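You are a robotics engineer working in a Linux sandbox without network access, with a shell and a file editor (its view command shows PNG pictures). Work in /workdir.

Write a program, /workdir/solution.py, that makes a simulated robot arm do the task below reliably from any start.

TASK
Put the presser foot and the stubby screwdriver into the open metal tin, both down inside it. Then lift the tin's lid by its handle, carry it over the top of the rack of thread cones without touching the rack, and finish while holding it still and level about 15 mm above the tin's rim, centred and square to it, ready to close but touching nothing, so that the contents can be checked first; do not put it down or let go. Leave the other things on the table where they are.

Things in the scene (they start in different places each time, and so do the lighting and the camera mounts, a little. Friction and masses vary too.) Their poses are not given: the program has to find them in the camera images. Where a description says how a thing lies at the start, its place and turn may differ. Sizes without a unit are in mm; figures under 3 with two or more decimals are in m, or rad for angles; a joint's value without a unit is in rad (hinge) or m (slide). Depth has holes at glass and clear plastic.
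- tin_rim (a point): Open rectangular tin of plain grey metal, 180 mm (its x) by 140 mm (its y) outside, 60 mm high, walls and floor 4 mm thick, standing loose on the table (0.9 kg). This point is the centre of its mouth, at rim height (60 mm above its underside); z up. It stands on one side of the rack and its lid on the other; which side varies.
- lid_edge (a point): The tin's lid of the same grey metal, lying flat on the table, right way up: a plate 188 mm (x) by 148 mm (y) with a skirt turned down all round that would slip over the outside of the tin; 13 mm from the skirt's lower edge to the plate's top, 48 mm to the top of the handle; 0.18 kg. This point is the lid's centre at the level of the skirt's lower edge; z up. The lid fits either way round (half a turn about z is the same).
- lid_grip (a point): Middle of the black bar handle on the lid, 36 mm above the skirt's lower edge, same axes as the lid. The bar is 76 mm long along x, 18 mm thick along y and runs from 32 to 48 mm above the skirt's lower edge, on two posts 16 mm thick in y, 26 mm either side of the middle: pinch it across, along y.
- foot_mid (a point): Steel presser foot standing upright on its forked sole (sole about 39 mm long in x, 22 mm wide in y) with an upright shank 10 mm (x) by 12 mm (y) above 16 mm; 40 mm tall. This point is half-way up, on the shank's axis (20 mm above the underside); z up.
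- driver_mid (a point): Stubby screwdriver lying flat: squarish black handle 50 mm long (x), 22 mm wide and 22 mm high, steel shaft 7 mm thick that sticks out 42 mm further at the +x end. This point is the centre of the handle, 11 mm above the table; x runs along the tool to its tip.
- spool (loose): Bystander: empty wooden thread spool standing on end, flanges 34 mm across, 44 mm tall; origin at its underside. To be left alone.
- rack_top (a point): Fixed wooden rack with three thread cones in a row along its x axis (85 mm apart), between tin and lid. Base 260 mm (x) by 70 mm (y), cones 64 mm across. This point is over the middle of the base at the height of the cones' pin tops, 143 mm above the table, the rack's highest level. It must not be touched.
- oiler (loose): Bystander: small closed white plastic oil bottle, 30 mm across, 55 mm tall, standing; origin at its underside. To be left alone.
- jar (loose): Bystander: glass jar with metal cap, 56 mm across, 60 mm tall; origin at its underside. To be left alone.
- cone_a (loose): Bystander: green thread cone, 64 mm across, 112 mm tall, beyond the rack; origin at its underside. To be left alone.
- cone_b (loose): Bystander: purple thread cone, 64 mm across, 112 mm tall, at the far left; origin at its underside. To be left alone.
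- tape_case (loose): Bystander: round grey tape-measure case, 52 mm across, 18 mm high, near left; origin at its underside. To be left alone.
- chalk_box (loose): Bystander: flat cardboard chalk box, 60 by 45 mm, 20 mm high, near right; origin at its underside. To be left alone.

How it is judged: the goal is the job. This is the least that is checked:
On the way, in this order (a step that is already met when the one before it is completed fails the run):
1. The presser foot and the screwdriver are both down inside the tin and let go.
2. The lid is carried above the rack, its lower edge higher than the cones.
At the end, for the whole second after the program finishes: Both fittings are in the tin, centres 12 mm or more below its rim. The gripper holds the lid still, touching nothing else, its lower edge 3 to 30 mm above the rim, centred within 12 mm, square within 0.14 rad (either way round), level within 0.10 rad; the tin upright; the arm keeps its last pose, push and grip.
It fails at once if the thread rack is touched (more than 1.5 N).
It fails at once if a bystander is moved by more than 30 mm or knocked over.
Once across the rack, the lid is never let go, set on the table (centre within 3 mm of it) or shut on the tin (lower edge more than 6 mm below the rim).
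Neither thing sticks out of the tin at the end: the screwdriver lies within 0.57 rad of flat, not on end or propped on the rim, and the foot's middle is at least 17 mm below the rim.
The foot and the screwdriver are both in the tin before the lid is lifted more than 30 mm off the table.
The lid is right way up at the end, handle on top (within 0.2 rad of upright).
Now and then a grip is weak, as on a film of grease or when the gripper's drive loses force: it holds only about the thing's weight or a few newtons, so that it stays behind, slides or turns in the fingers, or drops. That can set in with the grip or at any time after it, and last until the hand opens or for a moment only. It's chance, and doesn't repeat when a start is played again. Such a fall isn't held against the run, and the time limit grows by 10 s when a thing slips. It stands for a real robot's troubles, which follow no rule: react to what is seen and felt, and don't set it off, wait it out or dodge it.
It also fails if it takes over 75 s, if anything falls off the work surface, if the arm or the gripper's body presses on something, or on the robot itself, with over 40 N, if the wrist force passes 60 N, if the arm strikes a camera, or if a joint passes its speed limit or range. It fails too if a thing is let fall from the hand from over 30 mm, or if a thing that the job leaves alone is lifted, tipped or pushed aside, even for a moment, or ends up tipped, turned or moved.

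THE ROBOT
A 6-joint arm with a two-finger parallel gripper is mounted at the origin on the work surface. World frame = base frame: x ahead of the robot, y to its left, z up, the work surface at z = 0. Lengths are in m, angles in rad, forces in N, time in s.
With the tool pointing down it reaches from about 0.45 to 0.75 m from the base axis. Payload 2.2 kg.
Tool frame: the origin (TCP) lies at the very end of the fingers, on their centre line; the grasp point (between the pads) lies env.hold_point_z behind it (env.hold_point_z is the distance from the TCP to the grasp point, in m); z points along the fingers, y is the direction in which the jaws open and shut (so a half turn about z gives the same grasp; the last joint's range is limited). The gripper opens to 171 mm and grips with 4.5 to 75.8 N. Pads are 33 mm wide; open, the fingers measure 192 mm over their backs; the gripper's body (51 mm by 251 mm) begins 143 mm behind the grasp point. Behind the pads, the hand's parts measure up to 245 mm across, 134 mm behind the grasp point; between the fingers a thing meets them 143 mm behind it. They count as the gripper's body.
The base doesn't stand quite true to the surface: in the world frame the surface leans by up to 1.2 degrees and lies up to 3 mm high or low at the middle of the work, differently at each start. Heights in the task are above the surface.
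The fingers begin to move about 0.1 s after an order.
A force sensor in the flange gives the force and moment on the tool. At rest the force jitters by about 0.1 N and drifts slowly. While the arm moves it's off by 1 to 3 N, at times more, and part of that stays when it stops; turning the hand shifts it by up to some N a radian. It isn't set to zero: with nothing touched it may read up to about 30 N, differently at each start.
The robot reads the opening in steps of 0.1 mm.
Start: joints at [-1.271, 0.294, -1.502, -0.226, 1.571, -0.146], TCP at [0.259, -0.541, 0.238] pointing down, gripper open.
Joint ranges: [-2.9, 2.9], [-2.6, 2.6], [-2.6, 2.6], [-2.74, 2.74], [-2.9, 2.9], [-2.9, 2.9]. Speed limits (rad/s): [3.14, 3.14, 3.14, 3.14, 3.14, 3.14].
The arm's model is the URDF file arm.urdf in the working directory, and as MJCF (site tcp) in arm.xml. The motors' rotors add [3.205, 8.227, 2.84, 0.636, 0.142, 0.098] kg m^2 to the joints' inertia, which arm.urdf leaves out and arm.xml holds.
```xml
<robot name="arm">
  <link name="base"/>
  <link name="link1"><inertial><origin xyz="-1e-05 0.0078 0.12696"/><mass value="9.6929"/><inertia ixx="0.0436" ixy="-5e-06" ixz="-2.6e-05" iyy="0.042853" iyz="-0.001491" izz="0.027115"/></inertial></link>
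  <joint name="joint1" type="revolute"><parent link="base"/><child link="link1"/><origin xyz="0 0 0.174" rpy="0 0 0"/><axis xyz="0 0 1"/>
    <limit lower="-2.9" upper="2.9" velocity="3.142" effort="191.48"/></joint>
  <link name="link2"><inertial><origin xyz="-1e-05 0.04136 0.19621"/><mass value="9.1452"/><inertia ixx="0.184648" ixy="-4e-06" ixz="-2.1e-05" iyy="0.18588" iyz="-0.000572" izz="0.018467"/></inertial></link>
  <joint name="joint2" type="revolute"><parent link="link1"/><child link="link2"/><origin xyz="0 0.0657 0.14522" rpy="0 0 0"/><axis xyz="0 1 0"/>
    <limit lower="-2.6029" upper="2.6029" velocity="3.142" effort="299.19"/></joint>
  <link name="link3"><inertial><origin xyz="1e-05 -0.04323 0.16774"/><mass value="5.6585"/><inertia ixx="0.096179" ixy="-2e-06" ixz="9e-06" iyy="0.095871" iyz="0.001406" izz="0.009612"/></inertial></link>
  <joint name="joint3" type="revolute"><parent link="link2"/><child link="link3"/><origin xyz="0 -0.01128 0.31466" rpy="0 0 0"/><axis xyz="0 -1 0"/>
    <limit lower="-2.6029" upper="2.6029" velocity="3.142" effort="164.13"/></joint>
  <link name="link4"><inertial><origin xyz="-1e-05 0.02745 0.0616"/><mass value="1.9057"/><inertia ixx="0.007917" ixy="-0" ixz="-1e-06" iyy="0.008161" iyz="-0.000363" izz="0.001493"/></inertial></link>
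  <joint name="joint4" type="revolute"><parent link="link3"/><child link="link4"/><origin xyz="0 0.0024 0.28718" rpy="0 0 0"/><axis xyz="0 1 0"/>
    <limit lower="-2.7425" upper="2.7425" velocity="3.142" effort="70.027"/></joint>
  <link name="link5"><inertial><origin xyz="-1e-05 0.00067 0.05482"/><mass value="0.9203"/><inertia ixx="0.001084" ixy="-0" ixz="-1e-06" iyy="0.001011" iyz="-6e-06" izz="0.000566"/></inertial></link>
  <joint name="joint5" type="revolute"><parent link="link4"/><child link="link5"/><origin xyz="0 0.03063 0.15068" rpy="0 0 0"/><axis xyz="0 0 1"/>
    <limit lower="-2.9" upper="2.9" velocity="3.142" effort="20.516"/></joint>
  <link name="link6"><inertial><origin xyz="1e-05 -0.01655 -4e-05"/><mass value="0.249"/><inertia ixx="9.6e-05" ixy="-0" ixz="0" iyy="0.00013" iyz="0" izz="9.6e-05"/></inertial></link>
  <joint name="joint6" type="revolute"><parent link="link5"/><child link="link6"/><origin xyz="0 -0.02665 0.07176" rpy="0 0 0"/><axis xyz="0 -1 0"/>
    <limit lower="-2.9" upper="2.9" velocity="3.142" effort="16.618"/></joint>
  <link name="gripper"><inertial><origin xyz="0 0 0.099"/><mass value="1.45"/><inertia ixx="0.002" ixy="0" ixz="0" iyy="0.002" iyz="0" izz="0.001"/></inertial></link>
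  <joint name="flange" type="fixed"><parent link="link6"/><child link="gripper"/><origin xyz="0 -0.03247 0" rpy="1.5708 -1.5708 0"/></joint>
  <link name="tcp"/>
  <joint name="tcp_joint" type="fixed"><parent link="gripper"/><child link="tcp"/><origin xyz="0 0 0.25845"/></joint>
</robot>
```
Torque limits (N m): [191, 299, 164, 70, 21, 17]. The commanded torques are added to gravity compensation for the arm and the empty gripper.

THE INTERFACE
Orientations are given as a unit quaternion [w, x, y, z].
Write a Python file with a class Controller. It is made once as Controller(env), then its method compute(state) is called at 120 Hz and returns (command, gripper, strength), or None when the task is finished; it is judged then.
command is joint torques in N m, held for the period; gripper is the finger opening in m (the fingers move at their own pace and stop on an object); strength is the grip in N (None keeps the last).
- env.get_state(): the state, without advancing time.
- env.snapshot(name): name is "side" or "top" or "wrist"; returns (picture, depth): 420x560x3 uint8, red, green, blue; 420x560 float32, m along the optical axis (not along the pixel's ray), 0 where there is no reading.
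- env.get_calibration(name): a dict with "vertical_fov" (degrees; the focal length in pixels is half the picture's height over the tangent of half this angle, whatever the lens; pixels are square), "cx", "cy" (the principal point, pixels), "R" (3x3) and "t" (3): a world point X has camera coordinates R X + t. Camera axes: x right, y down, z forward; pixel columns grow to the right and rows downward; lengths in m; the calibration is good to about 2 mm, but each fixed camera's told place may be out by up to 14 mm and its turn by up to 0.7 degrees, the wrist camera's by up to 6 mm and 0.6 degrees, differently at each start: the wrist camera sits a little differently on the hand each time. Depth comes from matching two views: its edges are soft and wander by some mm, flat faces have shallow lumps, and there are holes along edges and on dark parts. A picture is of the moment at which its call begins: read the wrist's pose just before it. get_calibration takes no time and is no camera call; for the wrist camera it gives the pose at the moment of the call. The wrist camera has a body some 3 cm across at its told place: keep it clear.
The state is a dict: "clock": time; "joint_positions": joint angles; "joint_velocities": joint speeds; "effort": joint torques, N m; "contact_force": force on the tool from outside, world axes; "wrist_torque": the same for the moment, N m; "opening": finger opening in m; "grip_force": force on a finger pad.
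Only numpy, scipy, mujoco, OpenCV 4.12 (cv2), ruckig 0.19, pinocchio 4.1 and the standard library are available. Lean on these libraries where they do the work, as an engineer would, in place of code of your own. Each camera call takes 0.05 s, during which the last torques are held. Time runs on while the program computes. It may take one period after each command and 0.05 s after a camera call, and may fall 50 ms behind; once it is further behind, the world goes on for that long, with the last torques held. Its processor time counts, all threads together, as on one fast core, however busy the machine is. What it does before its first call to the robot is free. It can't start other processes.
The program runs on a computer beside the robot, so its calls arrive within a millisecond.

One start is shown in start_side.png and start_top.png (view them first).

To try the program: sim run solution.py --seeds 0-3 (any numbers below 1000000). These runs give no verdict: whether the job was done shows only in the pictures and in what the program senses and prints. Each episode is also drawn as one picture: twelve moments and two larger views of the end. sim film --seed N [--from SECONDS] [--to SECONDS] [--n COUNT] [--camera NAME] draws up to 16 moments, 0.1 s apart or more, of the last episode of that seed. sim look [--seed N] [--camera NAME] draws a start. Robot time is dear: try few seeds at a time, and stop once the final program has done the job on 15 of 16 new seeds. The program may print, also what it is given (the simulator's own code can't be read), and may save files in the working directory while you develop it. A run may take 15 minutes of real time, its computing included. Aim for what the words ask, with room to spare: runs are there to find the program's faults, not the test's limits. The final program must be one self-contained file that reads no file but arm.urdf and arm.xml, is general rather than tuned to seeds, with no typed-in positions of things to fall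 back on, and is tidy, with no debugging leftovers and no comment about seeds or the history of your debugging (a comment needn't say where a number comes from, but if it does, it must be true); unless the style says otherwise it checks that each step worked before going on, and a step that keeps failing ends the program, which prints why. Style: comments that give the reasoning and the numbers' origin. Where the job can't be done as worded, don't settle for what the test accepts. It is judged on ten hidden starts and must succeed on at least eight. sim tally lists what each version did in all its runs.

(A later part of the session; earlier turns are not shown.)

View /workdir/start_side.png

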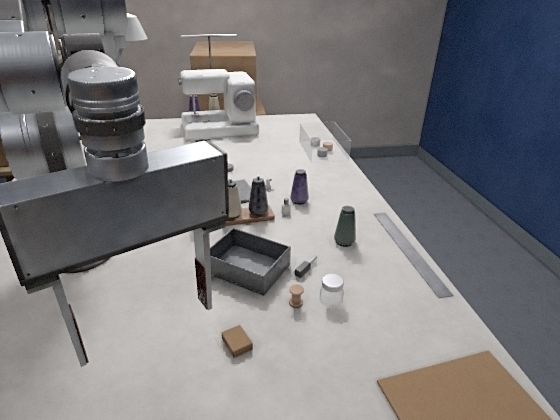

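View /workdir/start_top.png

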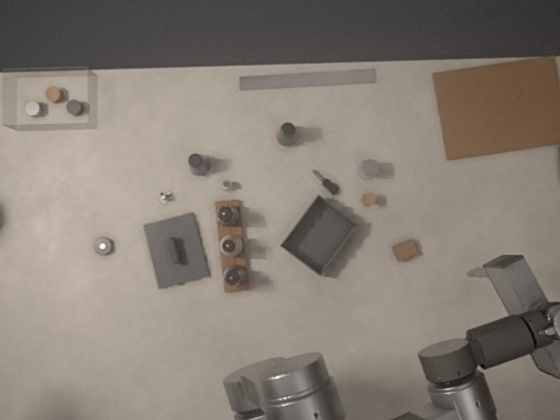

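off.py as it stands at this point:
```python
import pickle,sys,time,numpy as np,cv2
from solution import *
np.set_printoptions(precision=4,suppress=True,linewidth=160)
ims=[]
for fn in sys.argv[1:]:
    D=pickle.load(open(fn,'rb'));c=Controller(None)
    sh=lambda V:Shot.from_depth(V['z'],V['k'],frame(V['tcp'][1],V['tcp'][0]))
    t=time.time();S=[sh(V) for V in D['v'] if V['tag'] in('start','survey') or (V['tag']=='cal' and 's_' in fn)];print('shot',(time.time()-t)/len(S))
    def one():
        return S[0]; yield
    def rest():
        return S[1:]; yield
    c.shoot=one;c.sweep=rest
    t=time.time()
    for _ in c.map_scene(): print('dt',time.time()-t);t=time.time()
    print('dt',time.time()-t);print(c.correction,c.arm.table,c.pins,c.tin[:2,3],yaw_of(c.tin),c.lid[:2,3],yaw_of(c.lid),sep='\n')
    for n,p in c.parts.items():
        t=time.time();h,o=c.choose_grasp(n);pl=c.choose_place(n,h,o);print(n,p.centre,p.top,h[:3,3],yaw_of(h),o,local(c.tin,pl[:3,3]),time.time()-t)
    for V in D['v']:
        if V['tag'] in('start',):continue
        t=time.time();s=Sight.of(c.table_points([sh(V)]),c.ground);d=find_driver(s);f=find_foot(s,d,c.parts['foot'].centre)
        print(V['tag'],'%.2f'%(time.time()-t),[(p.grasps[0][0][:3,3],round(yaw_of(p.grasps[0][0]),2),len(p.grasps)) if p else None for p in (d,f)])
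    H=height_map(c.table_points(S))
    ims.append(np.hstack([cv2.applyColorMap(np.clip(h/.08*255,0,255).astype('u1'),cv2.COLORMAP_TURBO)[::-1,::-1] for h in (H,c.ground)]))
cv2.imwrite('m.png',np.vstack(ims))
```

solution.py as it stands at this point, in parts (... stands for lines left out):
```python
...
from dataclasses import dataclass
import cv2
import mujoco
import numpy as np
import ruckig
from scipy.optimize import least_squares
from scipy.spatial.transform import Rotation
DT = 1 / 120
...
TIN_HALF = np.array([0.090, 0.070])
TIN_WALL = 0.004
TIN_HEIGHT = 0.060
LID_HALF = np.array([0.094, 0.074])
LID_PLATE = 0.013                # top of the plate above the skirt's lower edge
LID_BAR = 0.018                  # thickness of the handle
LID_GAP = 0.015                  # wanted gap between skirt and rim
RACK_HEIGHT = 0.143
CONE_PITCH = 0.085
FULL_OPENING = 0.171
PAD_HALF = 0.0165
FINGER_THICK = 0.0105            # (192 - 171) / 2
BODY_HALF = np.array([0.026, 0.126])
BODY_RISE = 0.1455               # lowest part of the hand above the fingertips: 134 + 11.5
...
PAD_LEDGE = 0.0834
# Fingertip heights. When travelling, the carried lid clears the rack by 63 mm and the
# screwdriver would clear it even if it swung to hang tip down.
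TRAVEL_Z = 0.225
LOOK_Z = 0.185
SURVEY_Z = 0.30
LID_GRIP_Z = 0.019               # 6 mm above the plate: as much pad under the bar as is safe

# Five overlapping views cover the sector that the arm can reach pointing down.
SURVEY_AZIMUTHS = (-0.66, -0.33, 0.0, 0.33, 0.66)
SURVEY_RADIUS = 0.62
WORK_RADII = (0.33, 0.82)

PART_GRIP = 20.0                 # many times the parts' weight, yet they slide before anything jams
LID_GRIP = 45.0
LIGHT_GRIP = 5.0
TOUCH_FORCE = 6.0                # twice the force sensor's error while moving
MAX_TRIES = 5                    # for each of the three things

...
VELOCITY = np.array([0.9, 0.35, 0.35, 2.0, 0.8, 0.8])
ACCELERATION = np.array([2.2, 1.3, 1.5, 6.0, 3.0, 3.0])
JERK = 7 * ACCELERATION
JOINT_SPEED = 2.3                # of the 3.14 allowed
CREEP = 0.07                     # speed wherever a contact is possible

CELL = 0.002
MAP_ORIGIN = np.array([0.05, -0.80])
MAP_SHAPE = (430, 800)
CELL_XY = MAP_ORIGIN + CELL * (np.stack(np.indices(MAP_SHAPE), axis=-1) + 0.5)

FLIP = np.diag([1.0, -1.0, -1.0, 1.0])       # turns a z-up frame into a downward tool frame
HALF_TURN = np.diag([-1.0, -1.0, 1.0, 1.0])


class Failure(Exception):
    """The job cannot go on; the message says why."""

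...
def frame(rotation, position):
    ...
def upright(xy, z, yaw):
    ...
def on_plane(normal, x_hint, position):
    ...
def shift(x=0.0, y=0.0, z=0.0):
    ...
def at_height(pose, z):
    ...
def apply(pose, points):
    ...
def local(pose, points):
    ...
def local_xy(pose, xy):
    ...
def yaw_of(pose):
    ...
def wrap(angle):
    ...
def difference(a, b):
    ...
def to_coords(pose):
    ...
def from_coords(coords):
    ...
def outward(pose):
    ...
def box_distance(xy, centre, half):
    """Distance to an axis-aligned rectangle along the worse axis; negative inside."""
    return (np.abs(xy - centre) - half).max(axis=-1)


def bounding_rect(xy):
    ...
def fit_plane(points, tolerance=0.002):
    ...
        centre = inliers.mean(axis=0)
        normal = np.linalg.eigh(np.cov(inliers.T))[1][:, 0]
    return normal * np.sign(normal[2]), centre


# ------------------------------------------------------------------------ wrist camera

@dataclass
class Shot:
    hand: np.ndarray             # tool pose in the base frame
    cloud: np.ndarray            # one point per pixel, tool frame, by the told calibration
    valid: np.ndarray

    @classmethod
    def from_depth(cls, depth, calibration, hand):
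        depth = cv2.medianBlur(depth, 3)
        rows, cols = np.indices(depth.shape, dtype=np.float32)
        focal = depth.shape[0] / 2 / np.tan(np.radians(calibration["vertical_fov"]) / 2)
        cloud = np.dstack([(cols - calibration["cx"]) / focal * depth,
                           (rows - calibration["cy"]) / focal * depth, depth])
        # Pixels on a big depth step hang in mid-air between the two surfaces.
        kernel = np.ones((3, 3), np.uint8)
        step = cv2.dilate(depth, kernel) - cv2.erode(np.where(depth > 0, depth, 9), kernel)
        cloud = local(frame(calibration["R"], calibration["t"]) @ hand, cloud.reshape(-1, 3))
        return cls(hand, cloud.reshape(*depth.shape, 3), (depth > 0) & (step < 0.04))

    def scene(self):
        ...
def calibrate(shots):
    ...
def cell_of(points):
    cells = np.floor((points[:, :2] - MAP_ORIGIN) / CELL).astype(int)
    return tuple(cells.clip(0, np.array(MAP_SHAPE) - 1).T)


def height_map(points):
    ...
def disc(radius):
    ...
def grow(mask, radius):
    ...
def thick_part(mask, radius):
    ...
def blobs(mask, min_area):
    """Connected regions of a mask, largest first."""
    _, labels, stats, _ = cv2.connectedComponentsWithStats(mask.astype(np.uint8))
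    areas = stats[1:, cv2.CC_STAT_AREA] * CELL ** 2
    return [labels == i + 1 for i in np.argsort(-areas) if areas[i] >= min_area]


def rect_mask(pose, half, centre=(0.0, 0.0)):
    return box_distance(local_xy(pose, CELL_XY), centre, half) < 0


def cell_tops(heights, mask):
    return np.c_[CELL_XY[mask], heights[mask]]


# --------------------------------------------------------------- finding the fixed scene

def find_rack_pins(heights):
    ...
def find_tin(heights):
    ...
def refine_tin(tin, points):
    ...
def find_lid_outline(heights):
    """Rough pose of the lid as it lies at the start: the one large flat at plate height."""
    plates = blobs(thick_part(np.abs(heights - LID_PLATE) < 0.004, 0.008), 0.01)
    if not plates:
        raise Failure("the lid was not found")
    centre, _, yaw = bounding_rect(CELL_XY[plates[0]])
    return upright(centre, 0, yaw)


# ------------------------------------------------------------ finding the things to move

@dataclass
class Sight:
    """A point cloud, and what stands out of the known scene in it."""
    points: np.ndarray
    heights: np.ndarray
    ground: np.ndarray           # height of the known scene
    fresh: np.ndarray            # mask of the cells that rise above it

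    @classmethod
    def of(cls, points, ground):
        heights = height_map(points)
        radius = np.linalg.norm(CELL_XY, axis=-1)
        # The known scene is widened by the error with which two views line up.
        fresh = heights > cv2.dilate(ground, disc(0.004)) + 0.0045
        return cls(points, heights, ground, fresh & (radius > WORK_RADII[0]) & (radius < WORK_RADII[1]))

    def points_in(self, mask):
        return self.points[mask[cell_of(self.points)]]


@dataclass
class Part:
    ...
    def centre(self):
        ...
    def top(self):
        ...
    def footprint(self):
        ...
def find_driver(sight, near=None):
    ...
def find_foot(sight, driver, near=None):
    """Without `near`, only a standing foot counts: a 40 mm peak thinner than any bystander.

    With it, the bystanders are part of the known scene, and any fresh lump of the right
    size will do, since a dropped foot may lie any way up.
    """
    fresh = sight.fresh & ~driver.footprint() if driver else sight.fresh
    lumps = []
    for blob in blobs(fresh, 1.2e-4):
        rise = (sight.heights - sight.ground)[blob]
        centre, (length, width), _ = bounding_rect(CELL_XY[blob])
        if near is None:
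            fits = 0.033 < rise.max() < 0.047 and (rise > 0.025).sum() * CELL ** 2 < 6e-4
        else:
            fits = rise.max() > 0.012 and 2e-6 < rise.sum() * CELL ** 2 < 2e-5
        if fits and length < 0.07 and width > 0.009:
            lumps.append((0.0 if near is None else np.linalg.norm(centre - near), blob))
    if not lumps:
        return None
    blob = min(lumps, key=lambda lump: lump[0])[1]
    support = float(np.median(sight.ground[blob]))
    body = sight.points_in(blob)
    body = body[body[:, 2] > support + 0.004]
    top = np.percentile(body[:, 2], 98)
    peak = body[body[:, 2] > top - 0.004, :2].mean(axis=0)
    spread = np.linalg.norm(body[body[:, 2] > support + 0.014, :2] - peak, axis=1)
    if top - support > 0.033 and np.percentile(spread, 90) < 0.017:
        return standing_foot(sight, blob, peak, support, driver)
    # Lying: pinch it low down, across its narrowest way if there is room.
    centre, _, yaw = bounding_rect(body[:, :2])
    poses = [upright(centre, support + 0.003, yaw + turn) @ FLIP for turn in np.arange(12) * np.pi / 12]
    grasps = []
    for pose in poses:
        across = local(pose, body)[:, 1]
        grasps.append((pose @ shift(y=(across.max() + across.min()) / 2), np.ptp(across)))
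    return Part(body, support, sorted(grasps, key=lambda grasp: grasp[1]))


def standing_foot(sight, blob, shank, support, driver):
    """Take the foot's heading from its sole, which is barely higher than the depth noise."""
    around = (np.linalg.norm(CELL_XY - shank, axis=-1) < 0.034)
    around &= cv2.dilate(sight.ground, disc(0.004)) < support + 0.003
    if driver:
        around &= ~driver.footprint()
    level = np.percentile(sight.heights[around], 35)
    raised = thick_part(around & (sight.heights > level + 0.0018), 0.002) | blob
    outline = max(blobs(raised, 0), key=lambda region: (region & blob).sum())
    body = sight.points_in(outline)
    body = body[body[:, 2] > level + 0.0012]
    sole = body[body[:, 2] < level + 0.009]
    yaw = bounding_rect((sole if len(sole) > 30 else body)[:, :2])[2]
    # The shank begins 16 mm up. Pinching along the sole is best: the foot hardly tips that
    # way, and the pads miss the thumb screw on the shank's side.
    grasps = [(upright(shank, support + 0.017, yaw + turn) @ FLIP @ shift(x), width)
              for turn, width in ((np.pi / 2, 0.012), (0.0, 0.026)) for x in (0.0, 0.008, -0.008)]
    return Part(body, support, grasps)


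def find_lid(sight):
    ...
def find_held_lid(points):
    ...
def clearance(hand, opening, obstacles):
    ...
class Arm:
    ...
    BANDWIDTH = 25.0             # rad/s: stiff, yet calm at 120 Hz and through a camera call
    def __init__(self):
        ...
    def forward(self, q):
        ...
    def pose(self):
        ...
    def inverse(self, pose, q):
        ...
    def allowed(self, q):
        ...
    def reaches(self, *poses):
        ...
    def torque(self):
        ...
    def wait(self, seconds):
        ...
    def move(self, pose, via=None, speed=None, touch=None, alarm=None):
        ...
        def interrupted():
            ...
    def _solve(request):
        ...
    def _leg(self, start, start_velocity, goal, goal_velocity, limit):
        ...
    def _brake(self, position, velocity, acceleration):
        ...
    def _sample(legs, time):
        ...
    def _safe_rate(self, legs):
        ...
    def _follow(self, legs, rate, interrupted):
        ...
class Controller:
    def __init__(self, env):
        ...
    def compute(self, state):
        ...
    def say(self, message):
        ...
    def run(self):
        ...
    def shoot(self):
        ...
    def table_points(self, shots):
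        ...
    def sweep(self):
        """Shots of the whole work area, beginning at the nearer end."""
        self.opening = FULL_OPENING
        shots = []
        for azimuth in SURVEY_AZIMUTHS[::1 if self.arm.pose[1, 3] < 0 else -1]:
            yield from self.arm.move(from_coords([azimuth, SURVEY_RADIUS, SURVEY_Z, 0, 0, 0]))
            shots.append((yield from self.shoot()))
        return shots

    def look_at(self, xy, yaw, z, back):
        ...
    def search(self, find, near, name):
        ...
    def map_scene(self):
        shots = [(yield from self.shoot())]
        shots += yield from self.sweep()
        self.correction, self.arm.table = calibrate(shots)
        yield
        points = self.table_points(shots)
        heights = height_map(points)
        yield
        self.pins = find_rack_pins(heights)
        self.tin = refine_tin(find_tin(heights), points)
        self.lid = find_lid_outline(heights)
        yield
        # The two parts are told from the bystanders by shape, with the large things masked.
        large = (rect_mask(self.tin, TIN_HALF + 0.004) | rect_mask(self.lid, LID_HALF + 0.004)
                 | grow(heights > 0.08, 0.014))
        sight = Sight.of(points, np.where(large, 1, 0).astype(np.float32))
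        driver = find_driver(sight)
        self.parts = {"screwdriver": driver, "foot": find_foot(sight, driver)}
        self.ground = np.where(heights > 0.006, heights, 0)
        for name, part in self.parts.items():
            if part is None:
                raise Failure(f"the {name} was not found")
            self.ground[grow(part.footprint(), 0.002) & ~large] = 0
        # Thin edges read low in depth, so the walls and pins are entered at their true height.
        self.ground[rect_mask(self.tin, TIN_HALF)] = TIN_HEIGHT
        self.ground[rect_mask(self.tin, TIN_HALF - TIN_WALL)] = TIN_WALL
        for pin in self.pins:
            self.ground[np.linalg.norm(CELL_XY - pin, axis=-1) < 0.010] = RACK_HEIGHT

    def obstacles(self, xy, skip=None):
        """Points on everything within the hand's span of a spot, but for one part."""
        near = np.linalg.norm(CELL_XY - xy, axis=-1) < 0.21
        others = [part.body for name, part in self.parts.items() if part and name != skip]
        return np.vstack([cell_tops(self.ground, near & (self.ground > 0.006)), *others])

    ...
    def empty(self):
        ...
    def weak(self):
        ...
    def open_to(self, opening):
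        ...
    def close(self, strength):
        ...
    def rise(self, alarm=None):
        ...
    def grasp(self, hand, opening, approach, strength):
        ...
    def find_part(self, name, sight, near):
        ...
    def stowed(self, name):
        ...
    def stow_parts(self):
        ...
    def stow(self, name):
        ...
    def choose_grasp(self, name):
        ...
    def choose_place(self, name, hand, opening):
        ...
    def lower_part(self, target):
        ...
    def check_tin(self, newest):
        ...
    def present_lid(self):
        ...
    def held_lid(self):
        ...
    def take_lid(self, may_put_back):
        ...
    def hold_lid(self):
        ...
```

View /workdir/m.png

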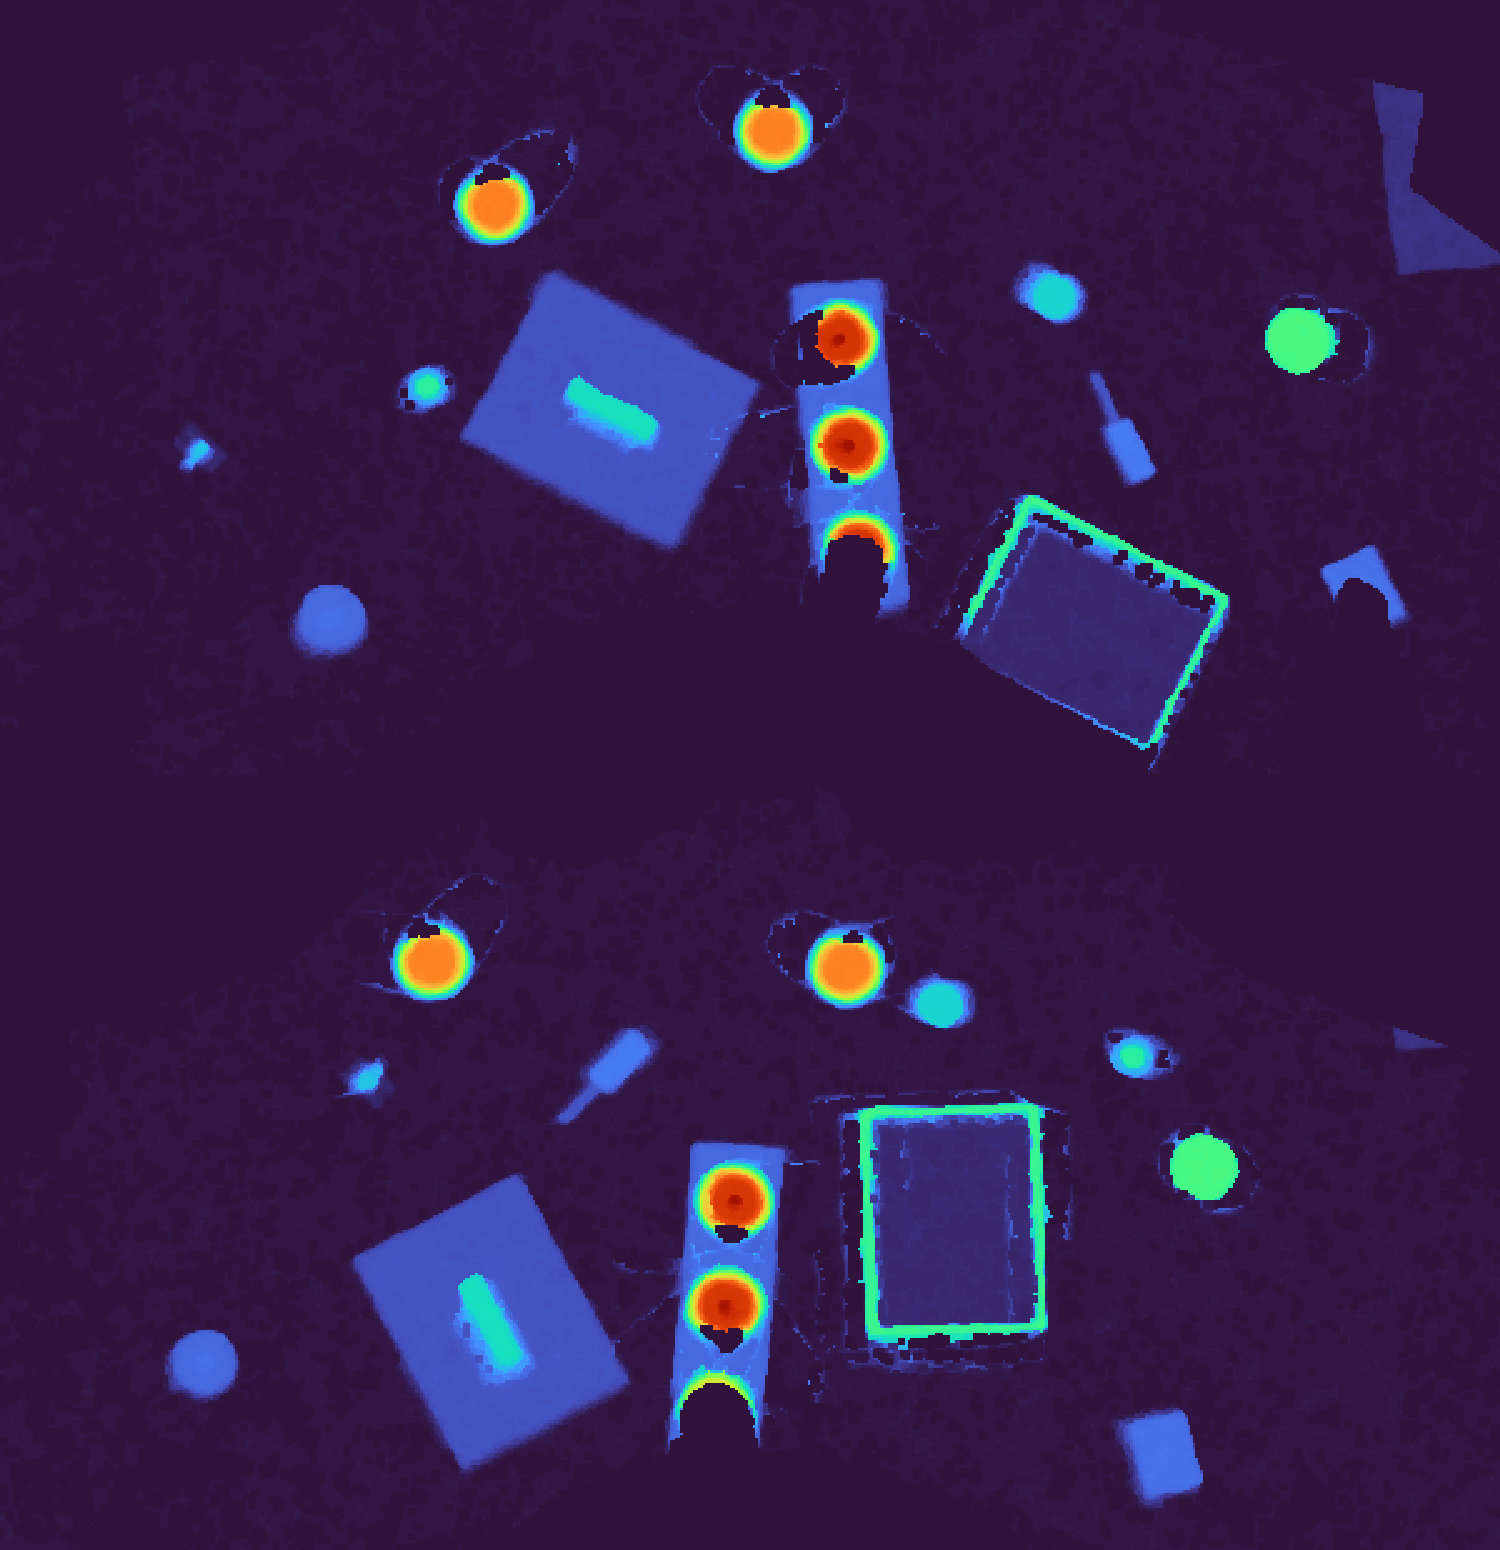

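```bash
cd /workdir; cat > ed.py <<'E'
def edit(pairs,fn='solution.py'):
    s=open(fn).read()
    for a,b in pairs:
        if isinstance(a,tuple):
            i=s.index(a[0]);j=s.index(a[1],i);s=s[:i]+b+s[j:]
        else:
            assert s.count(a)==1,(s.count(a),a);s=s.replace(a,b)
    open(fn,'w').write(s)
E
python - <<'E'
from ed import edit
edit([
(("# Five overlapping","WORK_RADII"),'''# (azimuth, radius) of overlapping views of the sector that the arm reaches pointing down.
SURVEY_STOPS = ((-0.63, 0.64), (-0.45, 0.48), (-0.21, 0.64), (0.0, 0.48),
                (0.21, 0.64), (0.45, 0.48), (0.63, 0.64))
'''),
("""        for azimuth in SURVEY_AZIMUTHS[::1 if self.arm.pose[1, 3] < 0 else -1]:
            yield from self.arm.move(from_coords([azimuth, SURVEY_RADIUS, SURVEY_Z, 0, 0, 0]))""",
"""        for azimuth, radius in SURVEY_STOPS[::1 if self.arm.pose[1, 3] < 0 else -1]:
            yield from self.arm.move(from_coords([azimuth, radius, SURVEY_Z, 0, 0, 0]))"""),
(("        # Pixels on a big depth","    def scene"),'''        # Pixels on a depth step hang in mid-air between the two surfaces. Those at its top
        # are kept, since the tin's rim consists of nothing else.
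        filled = np.where(depth > 0, depth, 9)
        small, large = np.ones((3, 3), np.uint8), np.ones((7, 7), np.uint8)
        smooth = cv2.dilate(depth, small) - cv2.erode(filled, small) < 0.012
        crest = depth - cv2.erode(filled, large) < 0.005
        cloud = local(frame(calibration["R"], calibration["t"]) @ hand, cloud.reshape(-1, 3))
        return cls(hand, cloud.reshape(*depth.shape, 3), (depth > 0) & (smooth | crest))

'''),
("CELL_XY = MAP_ORIGIN + CELL * (np.stack(np.indices(MAP_SHAPE), axis=-1) + 0.5)\n",
 "CELL_XY = MAP_ORIGIN + CELL * (np.stack(np.indices(MAP_SHAPE), axis=-1) + 0.5)\nIN_WORK_AREA = np.abs(np.linalg.norm(CELL_XY, axis=-1) - 0.575) < 0.245\n"),
("WORK_RADII = (0.33, 0.82)\n",""),
("IN_WORK_AREA = np.abs(np.linalg.norm(CELL_XY, axis=-1) - 0.575) < 0.245\n","CELL_RADIUS = np.linalg.norm(CELL_XY, axis=-1)\nWORK_AREA = (CELL_RADIUS > 0.33) & (CELL_RADIUS < 0.82)      # the arm's reach and a margin\n"),
(("def rect_mask","def cell_tops"),'''def window(xy, reach):
    """Index of the part of the map within `reach` of a spot; saves going over every cell."""
    low, high = np.transpose(cell_of(np.array([xy - reach, xy + reach])))
    return np.s_[low[0]:high[0] + 1, low[1]:high[1] + 1]


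def rect_mask(pose, half, centre=(0.0, 0.0)):
    mask, near = np.zeros(MAP_SHAPE, bool), window(pose[:2, 3], np.hypot(*half) + np.hypot(*centre))
    mask[near] = box_distance(local_xy(pose, CELL_XY[near]), centre, half) < 0
    return mask


def disc_mask(xy, radius):
    mask, near = np.zeros(MAP_SHAPE, bool), window(xy, radius)
    mask[near] = np.linalg.norm(CELL_XY[near] - xy, axis=-1) < radius
    return mask


'''),
("np.linalg.norm(CELL_XY - pin, axis=-1) < 0.010]","disc_mask(pin, 0.010)]"),
("near = np.linalg.norm(CELL_XY - xy, axis=-1) < 0.21","near = disc_mask(xy, 0.21)"),
(("    points: np.ndarray\n    heights","@dataclass\nclass Part"),'''    points: np.ndarray
    cells: tuple                 # the map cell of each point
    heights: np.ndarray
    ground: np.ndarray           # height of the known scene
    fresh: np.ndarray            # mask of the cells that rise above it

    @classmethod
    def of(cls, points, ground):
        heights = height_map(points)
        # The known scene is widened by the error with which two views line up, and the
        # thin streaks that depth edges leave behind tall things are wiped off.
        fresh = WORK_AREA & (heights > cv2.dilate(ground, disc(0.004)) + 0.0045)
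        return cls(points, cell_of(points), heights, ground, thick_part(fresh, 0.002))

    def points_in(self, mask):
        return self.points[mask[self.cells]]


'''),
("return standing_foot(sight, blob, peak, support, driver)","return standing_foot(sight, peak, support, driver)"),
(("def standing_foot","    # The shank begins"),'''def standing_foot(sight, shank, support, driver):
    """Take the foot's heading from the 39 x 22 mm rectangle that best covers its thin sole."""
    around = disc_mask(shank, 0.036) & (cv2.dilate(sight.ground, disc(0.004)) < support + 0.003)
    points = sight.points_in(around & ~driver.footprint() if driver else around)
    rise = points[:, 2] - np.percentile(points[:, 2], 35)
    votes = np.where(rise < 0.008, np.minimum(rise, 0.003) - 0.0015, 0.0)
    # The toes reach further from the shank than the heel does.
    soles = {yaw: box_distance(local_xy(upright(shank, 0, yaw), points[:, :2]), (0.004, 0), (0.0195, 0.011)) < 0
             for yaw in np.arange(0, 2 * np.pi, np.pi / 45)}
    yaw = max(soles, key=lambda heading: votes[soles[heading]].sum())
    body = points[soles[yaw] | ((rise > 0.016) & (np.linalg.norm(points[:, :2] - shank, axis=1) < 0.02))]
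'''),
("""    cells = np.floor((points[:, :2] - MAP_ORIGIN) / CELL).astype(int)
    return tuple(cells.clip(0, np.array(MAP_SHAPE) - 1).T)""","""    return tuple(((points[:, i] - MAP_ORIGIN[i]) / CELL).astype(int).clip(0, MAP_SHAPE[i] - 1) for i in (0, 1))"""),
("""    return (np.abs(xy - centre) - half).max(axis=-1)""","""    beyond = np.abs(xy - centre) - half
    return np.maximum(beyond[..., 0], beyond[..., 1])"""),
])
E
cat > hook.py <<'E'


# ---- development recorder
import pickle
Base=Controller
class Rec:
    def __init__(s,env): s.env=env; s.views=[]; s.id=int(abs(env.get_calibration('top')['t'][1])*1e5)
    def get_state(s): s.st=s.env.get_state(); return s.st
    def get_calibration(s,n): s.k=s.env.get_calibration(n); return s.k
    def snapshot(s,n):
        im,z=s.env.snapshot(n); s.views.append(dict(st=s.st,k=s.k,im=im,z=z)); return im,z
class Controller(Base):
    def __init__(s,env):
        super().__init__(Rec(env)); s.log=[]
    def choose_grasp(s,name):
        h,o=super().choose_grasp(name); p=s.parts[name]
        s.say(f'grasp {name} {h[:3,3].round(4)} yaw {yaw_of(h):.2f} open {o:.3f} n {len(p.grasps)} room {clearance(h,o,s.obstacles(p.centre,name)):.3f}'); return h,o
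    def close(s,f):
        r=yield from super().close(f); s.say(f"closed {s.arm.state['opening']:.4f} {s.arm.state['grip_force']:.1f}"); return r
    def held_lid(s):
        h=yield from super().held_lid()
        if h is not None: s.say(f"held {(h[:3,3]*1e3).round(1)} {Rotation.from_matrix((h@FLIP)[:3,:3]).as_rotvec().round(3)} grip {s.arm.state['grip_force']:.1f}")
        return h
    def compute(s,st):
        try: r=super().compute(st)
        except Exception:
            import traceback; print(traceback.format_exc()); r=None
        s.log.append(np.r_[st['clock'],st['joint_positions'],s.arm.q,st['contact_force'],st['opening'],st['grip_force']])
        if r is None:
            print('id',s.env.id,'cal',(s.correction[:3,3]*1e3).round(1))
            pickle.dump(dict(v=s.env.views,log=s.log),open(f'data/r_{s.env.id}.pkl','wb'))
        return r
E
cat solution.py hook.py > dev.py; python off.py data/s_271094.pkl && sim run dev.py --seeds 1,4
```

```text
shot 0.01507541537284851
dt 0.15750527381896973
dt 0.2323305606842041
dt 0.36467719078063965
dt 0.24718117713928223
[[ 1.     -0.003   0.0031  0.0028]
 [ 0.003   1.      0.0019  0.0039]
 [-0.0031 -0.0019  1.      0.0015]
 [ 0.      0.      0.      1.    ]]
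[[ 0.9999  0.      0.017   0.0001]
 [-0.      1.      0.0011  0.    ]
 [-0.017  -0.0011  0.9999  0.0079]
 [ 0.      0.      0.      1.    ]]
[[ 0.5984 -0.0715]
 [ 0.514  -0.0793]
 [ 0.4303 -0.0861]]
[ 0.3711 -0.2711]
1.0968632880195242
[0.5426 0.1115]
1.0768549791489108
screwdriver [ 0.5273 -0.2928] 0.022715329248490936 [ 0.5153 -0.3007  0.0053] 0.45872826605414463 0.041999999999999996 [-0.0147  0.0167  0.0103] 0.02051997184753418
foot [0.5074 0.4369] 0.03924597854336341 [0.5105 0.4395 0.017 ] -0.6632251157578452 0.032 [ 0.004  -0.0328  0.022 ] 0.01613020896911621
survey 0.04 [(array([ 0.5156, -0.3016,  0.0049]), np.float64(0.46), 10), None]
survey 0.03 [None, None]
survey 0.04 [None, (array([0.5125, 0.4367, 0.003 ]), np.float64(0.43), 12)]
survey 0.05 [None, (array([0.5105, 0.4396, 0.017 ]), np.float64(-0.66), 6)]
cal 0.04 [None, None]
cal 0.04 [None, None]
cal 0.05 [(array([ 0.5155, -0.3011,  0.0052]), np.float64(0.47), 10), None]
cal 0.05 [(array([ 0.5156, -0.2999,  0.0051]), np.float64(0.47), 10), None]
low 0.04 [(array([ 0.521 , -0.2989,  0.0053]), np.float64(0.47), 10), None]
low 0.03 [None, None]
low 0.06 [None, (array([0.5102, 0.4394, 0.017 ]), np.float64(2.41), 6)]
closed 0.06 [None, (array([0.5105, 0.439 , 0.017 ]), np.float64(2.48), 6)]
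seed 1: ran (42.54 s, 0.53 s of it while the program computed)
  peaks (forces smoothed over 0.04 s; joint_speed as a share of its limit): {'wrist_N': 4.87, 'joint_speed': 0.64}
  printed:
    [ 10.3 s] grasp screwdriver [ 0.5159 -0.3013  0.0055] yaw 0.44 open 0.042 n 10 room 0.027
    [ 12.6 s] closed 0.0219 20.0
    [ 18.9 s] the screwdriver is down in the tin
    [ 21.4 s] grasp foot [0.5106 0.4382 0.017 ] yaw -0.66 open 0.032 n 6 room 0.113
    [ 23.8 s] closed 0.0099 25.2
    [ 31.1 s] the foot is down in the tin
    [ 31.1 s] both parts are seen down in the tin
    [ 35.4 s] closed 0.0177 45.0
    [ 35.9 s] held [ 0.   0.  18.1] [-0.     0.001 -0.   ] grip 45.0
    [ 37.0 s] held [ 0.   0.  18.1] [-0.     0.001 -0.   ] grip 45.0
    [ 39.3 s] held [ 0.  0. 18.] [-0.     0.001 -0.   ] grip 45.0
    [ 40.1 s] held [ 0. -0. 18.] [0.    0.001 0.   ] grip 45.0
    [ 40.8 s] held [ 0.  0. 18.] [-0.     0.001 -0.   ] grip 45.0
    [ 41.2 s] held [ 0.  0. 18.] [-0.     0.001 -0.   ] grip 45.0
    [ 41.2 s] holding the lid 15.0 mm above the rim
    id 53755 cal [2.8 3.9 1.5]
seed 4: ran (45.08 s, 0.53 s of it while the program computed)
  peaks (forces smoothed over 0.04 s; joint_speed as a share of its limit): {'wrist_N': 4.31, 'joint_speed': 0.65}
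  printed:
    [  9.4 s] grasp screwdriver [0.6368 0.1082 0.0086] yaw -0.78 open 0.042 n 10 room 0.011
    [ 11.7 s] closed 0.0219 20.0
    [ 18.2 s] the screwdriver is down in the tin
    [ 19.9 s] grasp foot [0.6263 0.3055 0.017 ] yaw -0.87 open 0.032 n 6 room 0.052
    [ 22.3 s] closed 0.0107 20.0
    [ 29.1 s] the foot is down in the tin
    [ 29.1 s] both parts are seen down in the tin
    [ 33.0 s] closed 0.0177 45.0
    [ 33.6 s] held [-2.  -0.  34.4] [0. 0. 0.] grip 8.1
    [ 33.6 s] the lid is sliding in the fingers; putting it back
    [ 38.5 s] closed 0.0177 45.0
    [ 39.0 s] held [-2.   0.  19.6] [-0. -0.  0.] grip 45.0
    [ 40.1 s] held [-2.   0.  19.6] [-0.  0. -0.] grip 45.0
    [ 41.8 s] held [-2.   0.  19.6] [-0.  0. -0.] grip 45.0
    [ 42.7 s] held [-2.   0.  19.6] [-0.  0. -0.] grip 45.0
    [ 43.4 s] held [-2.   0.  19.6] [-0.001  0.    -0.   ] grip 45.0
    [ 43.8 s] held [-2.   0.  19.6] [-0.  0. -0.] grip 45.0
    [ 43.8 s] holding the lid 15.0 mm above the rim
    id 54353 cal [-1.2 -0.4 -2.8]
seed 1 drawn, picture: /workdir/pics/film_7_1.png
seed 4 drawn, picture: /workdir/pics/film_7_4.png
2 run
```

View /workdir/pics/film_7_4.png

```bash
cd /workdir; cat > sheet.py <<'E'
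import pickle,sys,numpy as np,cv2
D=pickle.load(open(f'data/r_{sys.argv[1]}.pkl','rb'));V=D['v'][int(sys.argv[2]):][:12]
ims=[cv2.putText(v['im'][...,::-1].copy(),'%.1f'%v['st']['clock'],(5,25),0,.8,(0,255,255),2) for v in V]
while len(ims)%4: ims.append(ims[0]*0)
cv2.imwrite('m.png',np.vstack([np.hstack(ims[i:i+4]) for i in range(0,len(ims),4)]))
E
python sheet.py 54353 8; python - <<'E'
import pickle,numpy as np
np.set_printoptions(precision=3,suppress=True,linewidth=160)
L=np.array(pickle.load(open('/workdir/data/r_54353.pkl','rb'))['log'])
print(abs(L[:,1:7]-L[:,7:13]).max(0))
for r in L[(L[:,0]>32.4)&(L[:,0]<35)][::8]:print(r[0].round(2),r[13:])
for i in np.flatnonzero(np.diff(L[:,0])>.06): print(L[i,0],L[i+1,0]-L[i,0],(L[i+1,1:7]-L[i+1,7:13])*1e3)
E
```

View /workdir/m.png

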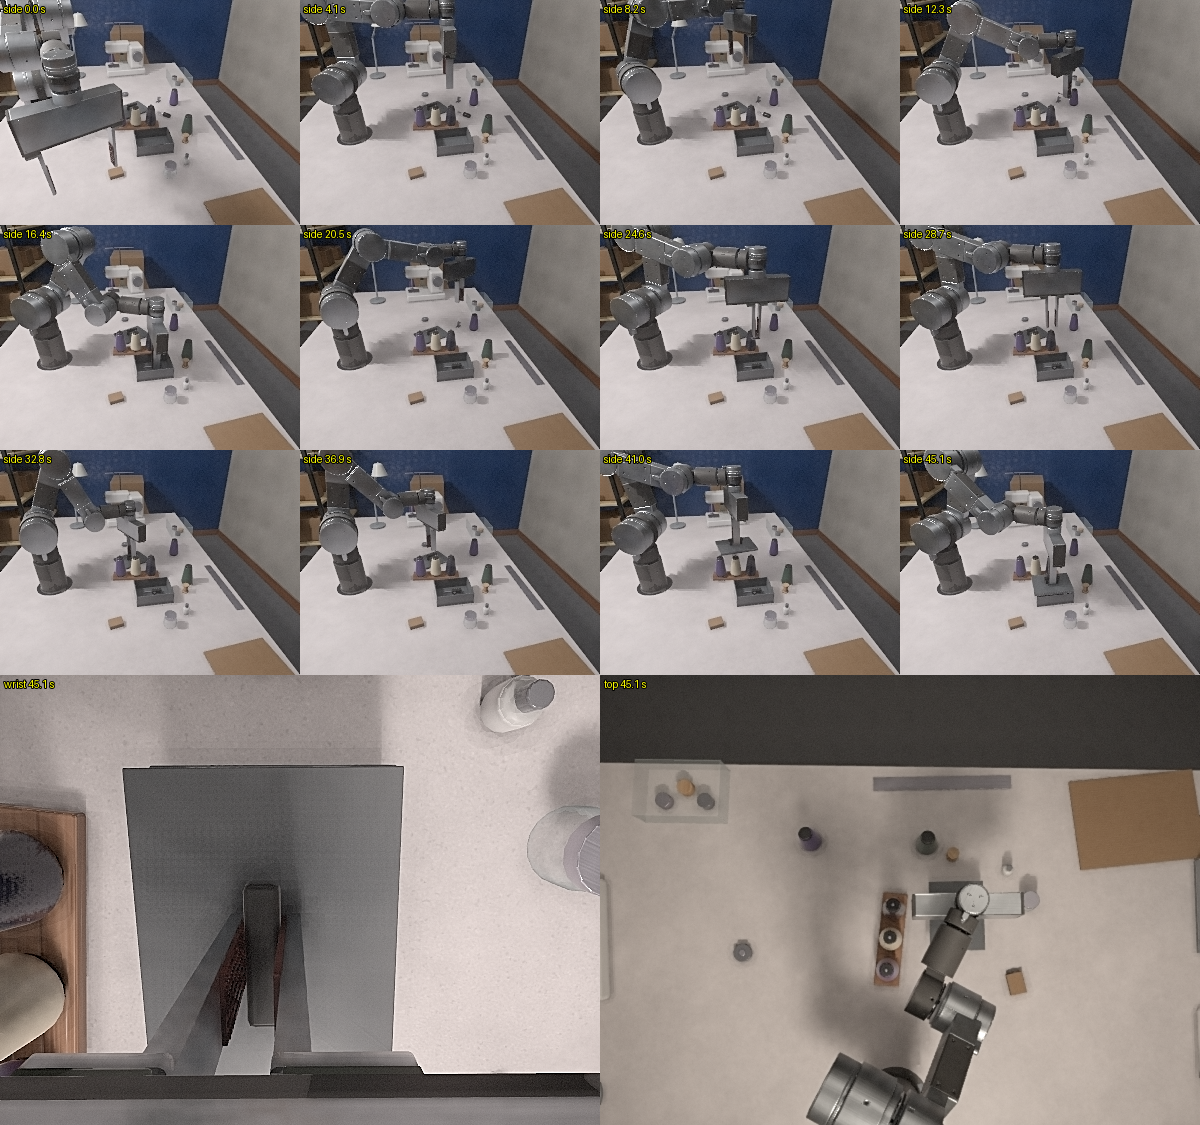

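```text
[0.003 0.003 0.004 0.004 0.002 0.005]
32.41 [ 1.059 -1.513 -1.786  0.042  0.   ]
32.48 [ 0.675 -1.76  -2.921  0.042  0.   ]
32.54 [-0.104 -2.389 -3.377  0.042  0.   ]
32.61 [ 0.709 -1.664 -0.418  0.042  0.   ]
32.67 [ 0.401 -1.752 -1.994  0.042  0.   ]
32.74 [ 0.535 -1.647 -1.536  0.039  0.   ]
32.81 [ 0.565 -1.912 -1.048  0.032  0.   ]
32.88 [-0.254 -1.97  -1.684  0.024  0.   ]
32.94 [ 0.387 -2.595 -2.351  0.018 45.01 ]
33.01 [ 0.225 -2.207 -1.72   0.018 44.999]
33.08 [ 0.414 -1.948 -1.761  0.018 44.999]
33.14 [ 0.92  -1.906 -4.327  0.018  9.953]
33.21 [-0.126 -1.686 -4.157  0.018  8.208]
33.28 [ 1.397 -2.409 -0.92   0.018  8.12 ]
33.34 [ 0.698 -1.671 -1.     0.018  8.115]
33.41 [ 0.974 -1.42  -1.68   0.018  8.115]
33.48 [ 0.705 -1.654 -3.303  0.018  8.115]
33.59 [ 0.81  -1.797 -2.941  0.018  8.115]
33.66 [ 0.684 -1.965 -3.207  0.018  8.115]
33.72 [ 0.728 -2.015 -1.235  0.018  8.115]
33.79 [ 1.151 -2.084 -1.798  0.018  8.115]
33.86 [ 0.847 -2.149 -1.954  0.021  0.   ]
33.92 [ 0.665 -2.161 -1.717  0.029  0.   ]
33.99 [ 0.923 -2.241 -1.798  0.037  0.   ]
34.06 [ 0.88  -2.238 -1.692  0.041  0.   ]
34.12 [ 1.278 -2.004 -2.941  0.042  0.   ]
34.19 [ 0.042 -2.396 -5.337  0.042  0.   ]
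34.26 [ 0.525 -1.197 -4.407  0.042  0.   ]
34.33 [ 0.858 -2.896 -3.884  0.042  0.   ]
34.39 [-0.835 -2.541 -2.957  0.042  0.   ]
34.46 [ 1.014 -2.109 -3.366  0.042  0.   ]
34.52 [ 0.123 -3.286 -2.236  0.042  0.   ]
34.59 [ 1.034 -2.769 -1.262  0.042  0.   ]
34.66 [ 1.061 -3.26  -1.465  0.042  0.   ]
34.72 [-0.128 -1.976 -0.42   0.042  0.   ]
34.79 [ 0.094 -0.604  0.344  0.042  0.   ]
34.86 [ 0.56  -1.994 -0.875  0.042  0.   ]
34.92 [ 0.457 -2.292 -1.094  0.042  0.   ]
34.99 [ 0.714 -2.156 -2.237  0.042  0.   ]
7.7417 0.10000000000000053 [ 0.503  0.496  1.548  0.397 -0.365  0.107]
7.8417 0.2499999999999991 [ 3.314  0.42   2.974  0.329 -0.339  0.101]
8.0917 0.15000000000000036 [ 3.259  0.383 -0.576  2.436 -0.369  0.103]
```

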